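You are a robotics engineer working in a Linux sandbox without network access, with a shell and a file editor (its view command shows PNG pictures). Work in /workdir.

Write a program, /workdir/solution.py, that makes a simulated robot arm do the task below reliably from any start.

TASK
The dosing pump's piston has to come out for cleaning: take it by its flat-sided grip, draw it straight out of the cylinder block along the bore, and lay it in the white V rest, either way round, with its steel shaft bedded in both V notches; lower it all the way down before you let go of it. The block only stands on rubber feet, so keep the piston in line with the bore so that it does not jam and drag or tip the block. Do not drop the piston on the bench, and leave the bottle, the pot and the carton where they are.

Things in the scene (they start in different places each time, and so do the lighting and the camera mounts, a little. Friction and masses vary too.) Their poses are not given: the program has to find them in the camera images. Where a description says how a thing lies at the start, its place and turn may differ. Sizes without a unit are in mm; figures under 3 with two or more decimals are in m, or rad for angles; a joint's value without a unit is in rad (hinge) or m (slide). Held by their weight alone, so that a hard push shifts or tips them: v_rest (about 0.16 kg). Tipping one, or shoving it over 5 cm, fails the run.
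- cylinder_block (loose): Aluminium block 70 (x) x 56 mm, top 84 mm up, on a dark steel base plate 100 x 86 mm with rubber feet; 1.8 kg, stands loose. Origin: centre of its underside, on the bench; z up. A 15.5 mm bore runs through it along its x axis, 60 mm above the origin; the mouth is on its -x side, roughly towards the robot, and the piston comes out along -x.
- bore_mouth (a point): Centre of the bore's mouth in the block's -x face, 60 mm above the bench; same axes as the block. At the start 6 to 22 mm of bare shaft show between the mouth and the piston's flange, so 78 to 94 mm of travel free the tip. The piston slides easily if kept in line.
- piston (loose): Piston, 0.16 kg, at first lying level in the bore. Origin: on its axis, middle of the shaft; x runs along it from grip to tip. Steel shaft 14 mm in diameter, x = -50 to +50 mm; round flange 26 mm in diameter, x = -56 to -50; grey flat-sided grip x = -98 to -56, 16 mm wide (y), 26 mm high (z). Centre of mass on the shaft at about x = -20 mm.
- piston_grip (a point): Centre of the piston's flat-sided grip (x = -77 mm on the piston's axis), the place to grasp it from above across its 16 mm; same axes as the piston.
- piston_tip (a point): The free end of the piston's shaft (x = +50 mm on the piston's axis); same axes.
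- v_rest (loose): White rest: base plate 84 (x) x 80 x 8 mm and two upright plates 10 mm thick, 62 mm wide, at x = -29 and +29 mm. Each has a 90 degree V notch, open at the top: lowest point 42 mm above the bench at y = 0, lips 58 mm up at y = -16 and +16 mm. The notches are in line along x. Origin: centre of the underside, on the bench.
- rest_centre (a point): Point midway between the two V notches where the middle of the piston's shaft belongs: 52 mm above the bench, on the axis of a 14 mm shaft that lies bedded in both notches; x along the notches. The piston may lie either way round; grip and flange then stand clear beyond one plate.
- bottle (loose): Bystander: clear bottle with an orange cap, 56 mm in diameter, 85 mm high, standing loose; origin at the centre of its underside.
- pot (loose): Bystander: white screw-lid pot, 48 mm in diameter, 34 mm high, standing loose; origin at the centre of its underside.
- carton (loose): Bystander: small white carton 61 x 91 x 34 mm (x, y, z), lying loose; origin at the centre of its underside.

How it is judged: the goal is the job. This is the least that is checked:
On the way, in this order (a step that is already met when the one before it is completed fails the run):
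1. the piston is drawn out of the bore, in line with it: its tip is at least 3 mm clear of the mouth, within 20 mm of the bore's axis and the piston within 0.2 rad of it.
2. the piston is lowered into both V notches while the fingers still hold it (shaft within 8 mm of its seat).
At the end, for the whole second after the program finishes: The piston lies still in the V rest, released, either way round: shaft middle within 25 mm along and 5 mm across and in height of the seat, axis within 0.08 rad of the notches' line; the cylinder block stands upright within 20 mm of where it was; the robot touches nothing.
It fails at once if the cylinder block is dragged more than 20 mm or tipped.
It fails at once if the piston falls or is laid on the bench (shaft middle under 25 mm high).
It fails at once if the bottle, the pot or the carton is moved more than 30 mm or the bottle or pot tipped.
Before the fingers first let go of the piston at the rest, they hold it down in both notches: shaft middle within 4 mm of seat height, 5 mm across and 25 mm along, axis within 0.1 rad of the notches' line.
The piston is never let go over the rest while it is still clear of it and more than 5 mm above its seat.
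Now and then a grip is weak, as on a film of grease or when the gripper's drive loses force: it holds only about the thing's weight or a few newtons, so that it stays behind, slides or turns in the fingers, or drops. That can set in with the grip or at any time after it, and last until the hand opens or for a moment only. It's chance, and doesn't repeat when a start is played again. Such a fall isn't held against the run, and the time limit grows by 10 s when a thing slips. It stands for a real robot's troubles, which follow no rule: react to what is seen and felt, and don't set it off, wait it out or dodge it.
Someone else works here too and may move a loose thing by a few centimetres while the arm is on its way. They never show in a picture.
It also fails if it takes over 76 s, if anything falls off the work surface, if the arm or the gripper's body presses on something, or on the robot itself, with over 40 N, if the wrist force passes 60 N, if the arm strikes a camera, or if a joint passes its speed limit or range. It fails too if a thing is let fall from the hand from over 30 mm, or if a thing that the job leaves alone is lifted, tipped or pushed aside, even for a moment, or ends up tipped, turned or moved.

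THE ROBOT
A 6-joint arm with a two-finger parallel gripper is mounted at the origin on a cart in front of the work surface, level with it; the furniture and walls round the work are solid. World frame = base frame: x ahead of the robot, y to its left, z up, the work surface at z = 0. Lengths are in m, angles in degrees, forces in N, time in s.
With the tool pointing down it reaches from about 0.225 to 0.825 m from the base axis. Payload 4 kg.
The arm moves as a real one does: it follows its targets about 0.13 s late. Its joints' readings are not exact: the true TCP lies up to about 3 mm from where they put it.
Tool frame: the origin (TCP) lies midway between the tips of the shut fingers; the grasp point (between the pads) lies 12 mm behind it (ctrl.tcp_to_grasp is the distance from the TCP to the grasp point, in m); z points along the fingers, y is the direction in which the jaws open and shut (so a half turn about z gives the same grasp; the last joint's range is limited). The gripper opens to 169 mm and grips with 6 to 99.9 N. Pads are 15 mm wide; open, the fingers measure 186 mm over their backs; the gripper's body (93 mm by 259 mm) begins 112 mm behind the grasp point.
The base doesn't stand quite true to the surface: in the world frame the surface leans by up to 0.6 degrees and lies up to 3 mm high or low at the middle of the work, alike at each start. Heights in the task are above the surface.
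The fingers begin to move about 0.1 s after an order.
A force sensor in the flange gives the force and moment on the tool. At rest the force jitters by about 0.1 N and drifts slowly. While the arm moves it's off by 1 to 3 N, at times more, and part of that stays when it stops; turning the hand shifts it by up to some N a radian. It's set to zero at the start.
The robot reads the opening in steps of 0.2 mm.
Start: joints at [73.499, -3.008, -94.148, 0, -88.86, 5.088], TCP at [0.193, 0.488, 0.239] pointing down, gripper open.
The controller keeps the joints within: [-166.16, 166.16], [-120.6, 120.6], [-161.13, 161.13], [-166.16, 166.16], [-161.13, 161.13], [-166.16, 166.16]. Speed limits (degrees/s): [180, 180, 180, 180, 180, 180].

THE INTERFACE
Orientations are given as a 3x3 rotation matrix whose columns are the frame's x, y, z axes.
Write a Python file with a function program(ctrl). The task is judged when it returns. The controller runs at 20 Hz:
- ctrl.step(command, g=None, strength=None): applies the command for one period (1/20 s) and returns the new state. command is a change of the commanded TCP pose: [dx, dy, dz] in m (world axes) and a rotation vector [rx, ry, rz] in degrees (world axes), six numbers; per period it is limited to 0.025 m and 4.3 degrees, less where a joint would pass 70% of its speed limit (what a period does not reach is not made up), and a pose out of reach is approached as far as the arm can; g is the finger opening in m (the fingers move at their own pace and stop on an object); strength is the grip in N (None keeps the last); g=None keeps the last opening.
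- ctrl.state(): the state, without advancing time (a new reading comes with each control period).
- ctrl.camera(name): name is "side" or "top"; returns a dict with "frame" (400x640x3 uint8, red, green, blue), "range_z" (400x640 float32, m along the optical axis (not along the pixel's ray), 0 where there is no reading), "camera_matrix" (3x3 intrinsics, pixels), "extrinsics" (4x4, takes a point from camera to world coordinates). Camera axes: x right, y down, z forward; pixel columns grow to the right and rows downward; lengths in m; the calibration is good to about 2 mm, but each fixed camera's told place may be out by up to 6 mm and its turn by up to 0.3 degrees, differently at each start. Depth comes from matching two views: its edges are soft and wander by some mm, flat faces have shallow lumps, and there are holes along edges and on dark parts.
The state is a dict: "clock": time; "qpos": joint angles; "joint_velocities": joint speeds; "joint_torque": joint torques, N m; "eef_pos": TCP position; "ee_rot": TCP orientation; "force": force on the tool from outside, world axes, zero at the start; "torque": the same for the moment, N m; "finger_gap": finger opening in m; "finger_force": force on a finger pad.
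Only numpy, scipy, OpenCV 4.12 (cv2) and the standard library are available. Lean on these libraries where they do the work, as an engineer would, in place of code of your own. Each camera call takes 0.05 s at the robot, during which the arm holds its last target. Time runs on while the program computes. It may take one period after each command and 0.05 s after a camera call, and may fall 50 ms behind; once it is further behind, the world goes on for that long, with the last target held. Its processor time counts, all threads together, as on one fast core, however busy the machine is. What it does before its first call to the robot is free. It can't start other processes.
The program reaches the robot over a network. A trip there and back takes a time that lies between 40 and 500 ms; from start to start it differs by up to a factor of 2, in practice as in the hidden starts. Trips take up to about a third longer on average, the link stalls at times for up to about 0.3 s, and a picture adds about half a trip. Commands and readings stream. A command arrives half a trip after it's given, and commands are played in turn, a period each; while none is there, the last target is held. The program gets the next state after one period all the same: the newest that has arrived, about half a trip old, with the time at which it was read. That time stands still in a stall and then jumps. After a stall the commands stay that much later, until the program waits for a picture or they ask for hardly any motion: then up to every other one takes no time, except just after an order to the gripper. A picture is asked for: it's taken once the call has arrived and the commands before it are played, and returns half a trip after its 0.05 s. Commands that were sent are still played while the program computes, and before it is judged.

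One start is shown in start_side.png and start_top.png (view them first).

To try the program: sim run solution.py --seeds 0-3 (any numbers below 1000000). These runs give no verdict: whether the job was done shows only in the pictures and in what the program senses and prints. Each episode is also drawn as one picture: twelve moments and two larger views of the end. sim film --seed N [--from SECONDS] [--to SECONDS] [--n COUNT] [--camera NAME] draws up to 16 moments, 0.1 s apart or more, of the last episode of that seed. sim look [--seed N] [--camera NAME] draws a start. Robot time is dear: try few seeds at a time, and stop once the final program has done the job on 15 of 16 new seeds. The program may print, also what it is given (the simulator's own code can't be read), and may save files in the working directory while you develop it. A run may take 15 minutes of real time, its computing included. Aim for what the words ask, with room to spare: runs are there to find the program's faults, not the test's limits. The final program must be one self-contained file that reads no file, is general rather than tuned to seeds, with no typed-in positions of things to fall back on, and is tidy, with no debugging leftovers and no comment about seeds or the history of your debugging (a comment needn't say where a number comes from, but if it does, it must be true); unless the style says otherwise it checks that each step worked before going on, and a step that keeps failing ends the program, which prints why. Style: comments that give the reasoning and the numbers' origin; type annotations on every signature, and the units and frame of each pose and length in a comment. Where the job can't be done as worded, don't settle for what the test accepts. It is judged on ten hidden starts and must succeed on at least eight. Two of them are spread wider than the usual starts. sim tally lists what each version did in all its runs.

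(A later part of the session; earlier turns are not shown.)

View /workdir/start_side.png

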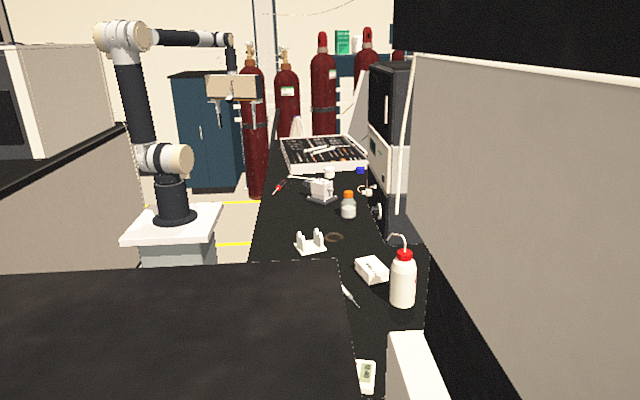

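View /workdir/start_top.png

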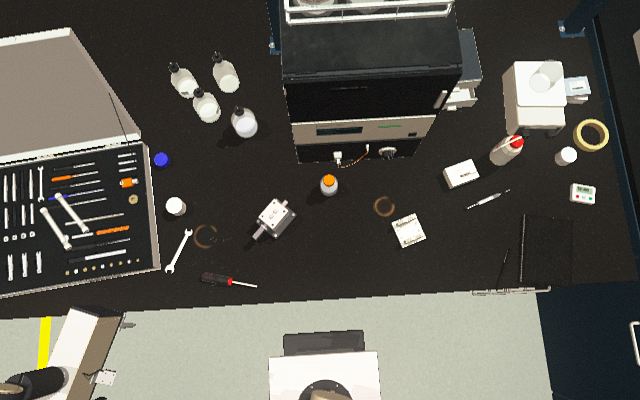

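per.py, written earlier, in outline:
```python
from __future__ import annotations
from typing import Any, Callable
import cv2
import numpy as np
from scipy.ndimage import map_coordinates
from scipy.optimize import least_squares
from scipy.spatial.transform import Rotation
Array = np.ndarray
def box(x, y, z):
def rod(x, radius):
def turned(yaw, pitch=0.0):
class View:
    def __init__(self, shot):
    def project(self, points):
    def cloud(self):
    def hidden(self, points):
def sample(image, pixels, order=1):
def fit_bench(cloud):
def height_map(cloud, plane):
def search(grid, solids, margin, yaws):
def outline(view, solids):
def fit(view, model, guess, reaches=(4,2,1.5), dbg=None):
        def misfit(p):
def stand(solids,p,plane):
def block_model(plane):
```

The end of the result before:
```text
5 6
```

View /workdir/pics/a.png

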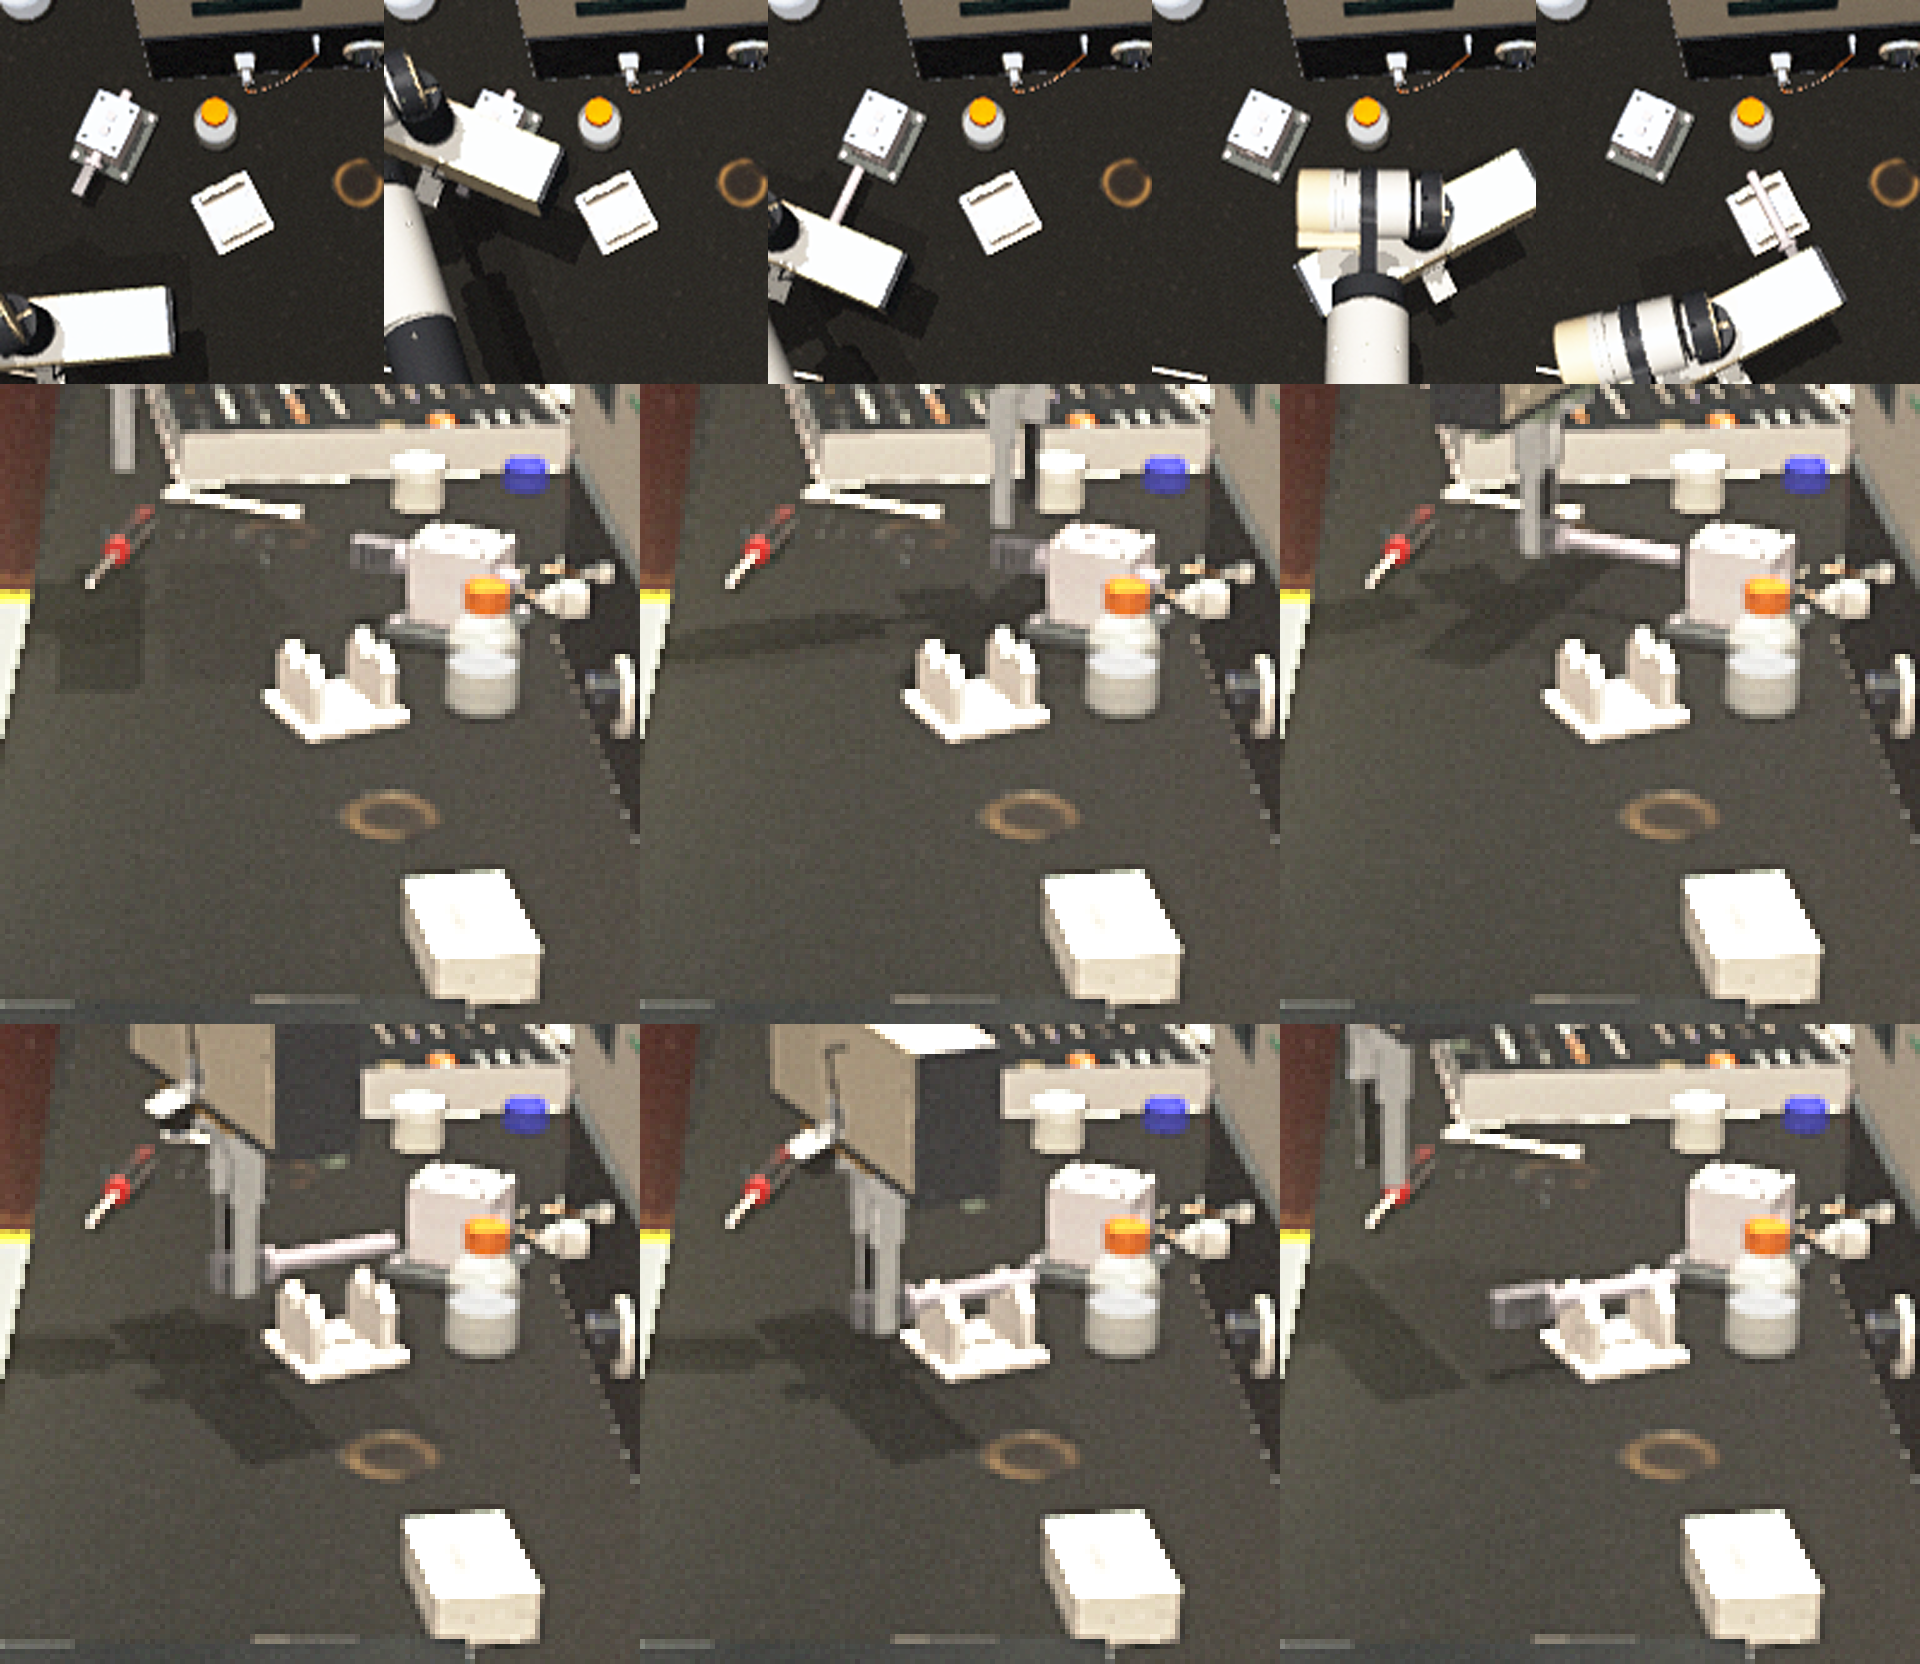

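```bash
cd /workdir; cat > lg2.py <<'E'
import pickle,numpy as np
from per import *
np.set_printoptions(precision=2,suppress=True,linewidth=220)
log,pics,pb,pr,grip,seat=pickle.load(open('data/exp2.pkl','rb'))
R=turned(pb[2]);i0=[i for i,l in enumerate(log) if l[0]=='close'][0]
s0=log[i0][3]
for i,(tag,p,g,s) in enumerate(log):
    if i>i0+50 and i%5==0 and tag in('close','squeeze','lat','vert'):
        print(tag,(p-grip)@R*1e3,(s['eef_pos']-grip)@R*1e3,(s['force']-s0['force'])@R,np.round((s['qpos']-s0['qpos'])*17.45,2),s['joint_torque']-s0['joint_torque'],Rotation.from_matrix(s['ee_rot']@s0['ee_rot'].T).as_rotvec(degrees=True)@R)
E
python3 lg2.py
```

```text
close [0. 0. 0.] [-0.07  0.07 -0.03] [-0.08 -0.16  0.22] [ 0.01  0.03 -0.01  0.01 -0.02 -0.01] [-0.21 -0.   -0.03  0.02 -0.01  0.06] [-0.  0.  0.]
close [0. 0. 0.] [-0.11  0.12 -0.04] [ 0.15 -0.18  0.35] [ 0.    0.02 -0.01  0.22 -0.   -0.01] [-0.2   0.01 -0.03 -0.05 -0.01  0.06] [ 0.01  0.01 -0.  ]
close [0. 0. 0.] [-0.12  0.14 -0.03] [0.01 0.01 0.08] [ 0.02  0.02  0.    0.23 -0.01 -0.01] [-0.21 -0.   -0.03 -0.06 -0.01  0.05] [ 0.01  0.01 -0.  ]
close [0. 0. 0.] [-0.11  0.77 -0.04] [0.51 0.24 0.17] [ 0.64  0.04  0.02  0.41  1.06 -0.02] [-0.21 -0.   -0.03 -0.14 -0.01  0.05] [ 0.06 -0.03  0.03]
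close [0. 0. 0.] [-0.13  1.13 -0.05] [ 0.49  0.12 -0.23] [ 1.1   0.03 -0.01  0.4   1.65  0.1 ] [-0.21 -0.   -0.02 -0.13  0.    0.05] [ 0.08 -0.05  0.05]
close [0. 0. 0.] [-0.13  1.04 -0.05] [ 0.36  0.07 -0.05] [ 0.98  0.03 -0.    0.42  1.51  0.08] [-0.21 -0.01 -0.02 -0.13  0.    0.05] [ 0.08 -0.04  0.04]
close [0. 0. 0.] [-0.12  1.03 -0.05] [ 0.39 -0.04 -0.42] [ 0.96  0.03 -0.    0.42  1.51  0.09] [-0.21 -0.   -0.03 -0.13 -0.01  0.06] [ 0.08 -0.04  0.04]
close [0. 0. 0.] [-0.11  1.03 -0.04] [ 0.24  0.1  -0.08] [0.95 0.03 0.01 0.4  1.5  0.09] [-0.21 -0.   -0.03 -0.13 -0.01  0.05] [ 0.07 -0.05  0.04]
close [0. 0. 0.] [-0.12  1.03 -0.05] [ 0.28 -0.01 -0.04] [ 0.96  0.03 -0.    0.41  1.51  0.08] [-0.2  -0.   -0.02 -0.14 -0.01  0.06] [ 0.07 -0.04  0.04]
squeeze [0. 0. 0.] [-0.12  1.03 -0.05] [ 0.38  0.08 -0.01] [ 0.96  0.03 -0.    0.4   1.51  0.08] [-0.21 -0.   -0.02 -0.13 -0.01  0.06] [ 0.07 -0.05  0.04]
squeeze [0. 0. 0.] [-0.12  1.03 -0.04] [ 0.51  0.06 -0.21] [ 0.95  0.02 -0.01  0.42  1.51  0.08] [-0.21 -0.   -0.03 -0.14 -0.    0.06] [ 0.08 -0.04  0.04]
squeeze [0. 0. 0.] [-0.11  1.01 -0.05] [ 0.12 -0.13 -0.22] [ 0.93  0.03 -0.01  0.41  1.49  0.08] [-0.2   0.   -0.03 -0.13  0.    0.06] [ 0.07 -0.04  0.04]
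squeeze [0. 0. 0.] [-0.12  1.01 -0.05] [ 0.47  0.08 -0.21] [ 0.93  0.03 -0.01  0.41  1.48  0.08] [-0.21 -0.01 -0.01 -0.13 -0.01  0.06] [ 0.07 -0.04  0.04]
lat [0.   0.15 0.  ] [-0.11  1.01 -0.05] [ 0.23 -0.07 -0.14] [ 0.92  0.02 -0.01  0.41  1.49  0.08] [-0.21  0.   -0.03 -0.14 -0.01  0.05] [ 0.07 -0.04  0.04]
lat [-0.    0.52  0.  ] [-0.11  1.   -0.06] [ 0.51 -0.01 -0.14] [ 0.91  0.04 -0.    0.42  1.49  0.08] [-0.21 -0.01 -0.02 -0.13 -0.    0.06] [ 0.07 -0.04  0.04]
lat [-0.   0.9  0. ] [-0.13  1.   -0.11] [0.14 0.11 0.71] [0.93 0.13 0.   0.41 1.48 0.07] [ 0.27  0.37  0.68 -0.15 -0.06  0.09] [ 0.07 -0.04  0.04]
lat [-0.    1.27  0.  ] [-0.12  1.06 -0.28] [0.23 0.06 2.9 ] [1.02 0.46 0.06 0.38 1.66 0.26] [ 0.04  1.49  2.83 -0.29 -0.82  0.17] [ 0.06 -0.04  0.04]
lat [-0.   1.5  0. ] [-0.11  1.14 -0.45] [ 0.22 -0.07  4.79] [1.11 0.81 0.14 0.35 1.85 0.94] [ 0.31  2.72  5.48 -0.44 -1.18  0.16] [ 0.06 -0.03  0.  ]
lat [-0.   1.5  0. ] [-0.12  1.18 -0.35] [ 0.12 -0.02  3.65] [1.17 1.86 1.59 0.34 0.26 1.64] [ 0.29  2.16  5.84 -0.57 -1.15  0.16] [ 0.01  0.01 -0.03]
lat [-0.   1.5  0. ] [-0.12  1.18 -0.29] [0.36 0.08 3.38] [ 1.17  2.38  2.32  0.35 -0.57  1.83] [ 0.29  1.86  6.08 -0.7  -1.15  0.17] [-0.01  0.04 -0.04]
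lat [-0.    1.35  0.  ] [-0.12  1.24 -0.25] [ 0.81 -0.6   2.76] [ 1.26  2.44  2.47  0.32 -0.71  1.92] [ 0.68  1.48  6.4  -0.84 -1.15  0.15] [-0.01  0.04 -0.04]
lat [-0.    0.97  0.  ] [-0.14  1.28 -0.24] [ 0.92 -0.73  1.96] [ 1.49  2.44  2.47  0.06 -0.7   1.94] [ 0.83  1.07  6.74 -0.8  -1.15  0.11] [-0.02  0.03 -0.03]
lat [-0.   0.6  0. ] [-0.15  1.29 -0.25] [ 0.89 -0.73  2.33] [ 1.57  2.47  2.47 -0.03 -0.7   1.96] [ 0.91  0.55  6.8  -0.79 -1.15  0.1 ] [-0.03  0.03 -0.02]
lat [0.   0.23 0.  ] [-0.16  1.3  -0.23] [ 0.98 -0.93  2.29] [ 1.58  2.45  2.48 -0.03 -0.71  1.73] [-0.45 -3.33  4.59 -0.77 -0.95 -0.09] [-0.03  0.03 -0.01]
lat [ 0.   -0.15  0.  ] [-0.17  1.28 -0.25] [ 1.15 -0.84  2.09] [ 1.58  2.45  2.46 -0.03 -0.74  1.09] [-1.9  -7.14  2.06 -0.75 -0.74 -0.11] [-0.03  0.03  0.03]
lat [ 0.   -0.52  0.  ] [-0.15  1.   -0.09] [0.13 0.37 0.44] [ 1.16  1.55  1.69  0.09 -0.43 -0.  ] [-3.16 -9.15 -0.27 -0.75 -0.39 -0.03] [-0.01  0.02  0.06]
lat [ 0.  -0.9  0. ] [-0.29  0.67  0.01] [0.81 0.49 0.4 ] [ 0.94  0.17  0.24  0.06  0.23 -3.29] [-3.15 -9.15 -0.48 -0.76 -0.39  0.1 ] [ 0.01 -0.01  0.24]
lat [ 0.   -1.27  0.  ] [-0.83  0.6   0.03] [0.05 1.68 0.19] [ 1.45 -0.78 -0.83  0.12  0.23 -3.06] [-4.27 -9.07 -0.48 -0.77 -0.41  0.18] [ 0.01 -0.    0.26]
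lat [ 0.  -1.5  0. ] [-0.4   0.27  0.2 ] [-0.28  3.26  0.59] [ 0.46 -1.4  -1.22  0.3   0.82 -2.52] [-5.18 -8.66 -1.28 -0.93 -0.68  0.33] [ 0.05 -0.03  0.17]
lat [ 0.  -1.5  0. ] [-0.26  0.16  0.26] [-0.54  5.71  0.53] [-0.4  -2.02 -1.75  1.24  1.49 -2.37] [-6.5  -8.37 -1.94 -1.44 -1.11  0.39] [ 0.12 -0.03  0.09]
lat [ 0.  -1.5  0. ] [-0.24  0.13  0.28] [-0.62  6.1   0.29] [-0.56 -2.36 -2.11  1.4   1.89 -2.38] [-6.69 -8.39 -2.01 -1.47 -1.21  0.34] [ 0.14 -0.03  0.08]
lat [ 0.   -1.35  0.  ] [-0.24  0.13  0.29] [-0.72  5.85  0.73] [-0.56 -2.38 -2.12  1.4   1.89 -2.39] [-6.67 -8.38 -2.02 -1.47 -1.21  0.34] [ 0.14 -0.04  0.08]
lat [ 0.   -0.97  0.  ] [-0.24  0.13  0.3 ] [-0.67  6.16  0.44] [-0.56 -2.39 -2.12  1.4   1.88 -2.39] [-6.68 -8.39 -2.02 -1.48 -1.21  0.35] [ 0.14 -0.04  0.08]
lat [ 0.  -0.6  0. ] [-0.24  0.14  0.28] [-0.86  5.87  0.42] [-0.55 -2.36 -2.11  1.4   1.91 -2.39] [-6.21 -7.54 -1.41 -1.48 -1.22  0.38] [ 0.14 -0.04  0.08]
lat [ 0.   -0.22  0.  ] [-0.24  0.13  0.29] [-0.71  6.17  0.4 ] [-0.55 -2.39 -2.11  1.4   1.89 -2.4 ] [-5.51 -6.17 -0.36 -1.48 -1.27  0.44] [ 0.14 -0.04  0.08]
lat [0. 0. 0.] [-0.23  0.13  0.29] [-0.65  6.3   0.27] [-0.57 -2.37 -2.1   1.39  1.9  -2.  ] [-4.86 -4.82  0.8  -1.47 -1.31  0.46] [ 0.14 -0.04  0.05]
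lat [0. 0. 0.] [-0.23  0.14  0.29] [-0.41  6.32  0.54] [-0.58 -2.37 -2.1   1.44  1.91 -1.59] [-4.22 -3.53  1.88 -1.49 -1.36  0.46] [ 0.14 -0.04  0.03]
lat [0. 0. 0.] [-0.24  0.16  0.3 ] [-0.37  6.43  0.19] [-0.56 -2.39 -2.1   1.46  1.92 -1.32] [-4.01 -2.98  2.43 -1.49 -1.38  0.46] [ 0.14 -0.04  0.01]
vert [0.  0.  0.2] [-0.24  0.16  0.29] [-0.36  6.21  0.5 ] [-0.56 -2.38 -2.1   1.45  1.93 -1.29] [-4.02 -3.01  2.44 -1.5  -1.38  0.47] [ 0.14 -0.04  0.01]
vert [0.  0.  0.7] [-0.24  0.17  0.3 ] [-0.46  6.27  0.43] [-0.55 -2.38 -2.1   1.47  1.94 -1.29] [-4.04 -3.01  2.44 -1.49 -1.39  0.47] [ 0.15 -0.04  0.01]
vert [0.  0.  1.2] [-0.24  0.16  0.29] [-0.48  6.24  0.24] [-0.55 -2.38 -2.1   1.45  1.92 -1.3 ] [-4.04 -3.87  2.99 -1.5  -1.6   0.48] [ 0.14 -0.04  0.01]
vert [0.  0.  1.7] [-0.24  0.15  0.29] [-0.43  6.38  0.26] [-0.57 -2.38 -2.1   1.46  1.92 -1.31] [-4.04 -4.89  3.76 -1.49 -1.97  0.47] [ 0.14 -0.04  0.01]
vert [0.  0.  2.2] [-0.23  0.16  0.3 ] [-0.38  6.45  0.06] [-0.56 -2.38 -2.09  1.45  1.93 -1.31] [-4.03 -5.88  4.51 -1.49 -2.32  0.47] [ 0.14 -0.04  0.01]
vert [0.  0.  2.7] [-0.23  0.17  0.3 ] [-0.7   6.25  0.34] [-0.56 -2.39 -2.1   1.46  1.95 -1.29] [-4.04 -6.92  5.29 -1.49 -2.69  0.47] [ 0.15 -0.04  0.01]
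vert [0. 0. 3.] [-0.24  0.14  0.39] [-0.11  6.57 -0.3 ] [-0.57 -2.36 -1.9   1.45  1.59 -1.31] [-4.03 -7.82  5.49 -1.49 -2.83  0.47] [ 0.14 -0.03  0.01]
vert [0. 0. 3.] [-0.26  0.1   0.57] [ 0.38  6.47 -1.09] [-0.58 -2.36 -1.53  1.42  0.93 -1.3 ] [-4.03 -8.94  5.69 -1.49 -2.95  0.47] [ 0.13 -0.02  0.01]
vert [0. 0. 3.] [-0.29  0.07  0.66] [ 0.46  6.55 -1.53] [-0.58 -2.34 -1.34  1.43  0.56 -1.31] [-4.03 -9.21  5.78 -1.5  -3.    0.46] [ 0.12 -0.01  0.01]
vert [0.   0.   2.77] [-0.27  0.07  0.67] [ 0.58  6.57 -1.56] [-0.6  -2.33 -1.32  1.41  0.56 -1.3 ] [-4.02 -9.21  5.79 -1.49 -3.01  0.47] [ 0.12 -0.01  0.01]
vert [0.  0.  2.2] [-0.28  0.08  0.66] [ 0.5   6.26 -1.66] [-0.59 -2.33 -1.32  1.43  0.56 -1.33] [-4.03 -9.2   5.8  -1.49 -3.01  0.47] [ 0.12 -0.01  0.01]
vert [0.   0.   1.62] [-0.28  0.09  0.68] [ 0.71  6.54 -1.49] [-0.58 -2.35 -1.31  1.43  0.55 -1.31] [-4.03 -8.5   5.35 -1.49 -2.84  0.47] [ 0.12 -0.01  0.01]
vert [0.   0.   1.05] [-0.28  0.08  0.67] [ 0.8   6.42 -1.62] [-0.59 -2.34 -1.32  1.43  0.57 -1.31] [-4.03 -7.14  4.32 -1.5  -2.37  0.48] [ 0.12 -0.01  0.01]
vert [0.  0.  0.7] [-0.28  0.07  0.67] [ 0.84  6.55 -1.38] [-0.59 -2.34 -1.32  1.42  0.55 -1.32] [-4.03 -5.95  3.43 -1.49 -1.95  0.47] [ 0.12 -0.01  0.01]
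vert [0.  0.  0.7] [-0.28  0.07  0.66] [ 0.66  6.48 -1.65] [-0.59 -2.33 -1.33  1.42  0.55 -1.31] [-4.03 -4.85  2.59 -1.49 -1.55  0.47] [ 0.12 -0.01  0.01]
vert [0.  0.  0.7] [-0.27  0.11  0.66] [ 0.14  6.12 -1.23] [-0.58 -2.35 -1.35  1.46  0.67 -1.28] [-4.03 -4.44  2.21 -1.49 -1.4   0.47] [ 0.12 -0.01  0.01]
```

```bash
cd /workdir; cat > t3.py <<'E'
from per import *
import pickle
np.set_printoptions(precision=2,suppress=True,linewidth=200)
log,pics,pb,pr,grip,seat=pickle.load(open('data/exp2.pkl','rb'))
S=[c for c in pics if c['name']=='side'];T=[c for c in pics if c['name']=='top']
off=np.array([-0.00384356,0.00194774,-0.00596578]);pl=np.array([-0.00557938,-0.00546766,-0.00301433])
PIS=[rod((-50,50),7),rod((-56,-50),13)]
ims=[]
v=View(S[0]);d=[]
p,q,se=fit(v,lambda p:[s-off+v.rot[:,:2]@p for s in stand(REST,pr,pl)],[0,0],(5,3,1.5),d);print('side off',p*1e3,q,se);ims.append(draw(S[0],d,7));so=v.rot[:,:2]@p
for c in S:
    v=View(c);d=[]
    p,q,se=fit(v,lambda p:[s-off+so for s in stand(REST,[*p,pr[2]],pl)],pr[:2],(3,2,1.5),d);print('rest',(p-pr[:2])*1e3,q,se,end=' ')
    p,q,se=fit(v,lambda p:[s-off+so for s in stand([box((-35,35),(-28,28),(14,84))],[*p,pb[2]],pl)],pb[:2],(3,2,1.5),d);print('block',(p-pb[:2])*1e3,q,se)
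ims.append(draw(c,d,7))
for c in S[2:5]:
    v=View(c);s=c['state'];R=s['ee_rot']@np.diag([1,-1,-1]);g=s['eef_pos']+R[:,2]*.0115+so;d=[]
    p,q,se=fit(v,lambda p:[((x+[.077+p[1],0,p[2]])@turned(0,p[0]).T)@R.T+g for x in PIS],[0,0,0],(3,2,1.5),d);print('pis',p*[57.3,1e3,1e3],q,se);ims.append(draw(c,d,7))
row2=[]
for c in S[1:]:
    v=View(c);s=c['state'];R=s['ee_rot']@np.diag([1,-1,-1]);g=s['eef_pos']+R[:,2]*.0115+so
    L=(v.cloud()-g)@R;L=L[abs(L[:,1])<.025];im=np.zeros((448,448,3),np.uint8)
    for x,y,z in L: cv2.circle(im,(int(100+x*2000),int(150-z*2000)),2,(255,int(128+y*5000),int(128-y*5000)),-1)
    row2.append(im)
c=T[3];v=View(c);s=c['state'];R=s['ee_rot']@np.diag([1,-1,-1]);g=s['eef_pos']+R[:,2]*.0115+off;d=[]
p,q,se=fit(v,lambda p:[((x+[.077+p[1],p[2],0])@turned(p[0]).T)@R.T+g for x in PIS],[0,0,0],(3,2,1.5),d);print('top pis',p*[57.3,1e3,1e3],q,se)
cv2.imwrite('pics/a.png',np.vstack([np.hstack(ims),np.hstack(row2)]))
# bench extent
cl=View(T[0]).cloud();
for y in (-.3,0,.3):
    m=(abs(cl[:,1]-y)<.02)&(abs(cl[:,2])<.015)&(cl[:,0]>.25);print(y,np.percentile(cl[m,0],[.5,99.5]))
m=(abs(cl[:,1]+.1)<.1)&(cl[:,2]>.12)&(cl[:,0]>.4);print(np.percentile(cl[m,0],[.1,1,10]),np.percentile(cl[m,2],[10,50,90]))
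E
python3 t3.py
```

View /workdir/pics/a.png

```text
side off [-2.18 -2.62] 0.8240740740740741 0.9907407407407407
rest [0.   0.03] 0.8240740740740741 0.9907407407407407 block [-0.61  6.57] 0.6538461538461539 0.6923076923076923
rest [-0.    0.06] 0.8240740740740741 0.9907407407407407 block [-0.71  5.39] 0.6538461538461539 0.6923076923076923
rest [ 0.03 -0.02] 0.8333333333333334 1.0 block [-1.08  6.05] 0.6794871794871795 0.6923076923076923
rest [ 0.01 -0.1 ] 0.8240740740740741 0.9907407407407407 block [-1.07  6.15] 0.6794871794871795 0.7051282051282052
rest [-0.57  1.13] 0.6238532110091743 0.944954128440367 block [-1.28  6.09] 0.7051282051282052 0.717948717948718
rest [-0.61  1.36] 0.6605504587155964 0.981651376146789 block [-1.16  6.14] 0.717948717948718 0.7307692307692307
pis [-0.84 -3.45 -0.96] 0.9516129032258065 1.0
pis [-0.53 -1.39  0.15] 0.927536231884058 1.0
pis [-2.09 -3.02 -0.32] 0.6 1.0
top pis [ 0.36 -1.04 -1.58] 0.5730337078651685 0.5730337078651685
-0.3 [0.3  0.72]
0 [0.31 0.73]
0.3 [0.31 1.33]
[0.72 0.72 0.73] [0.28 0.54 0.55]
```

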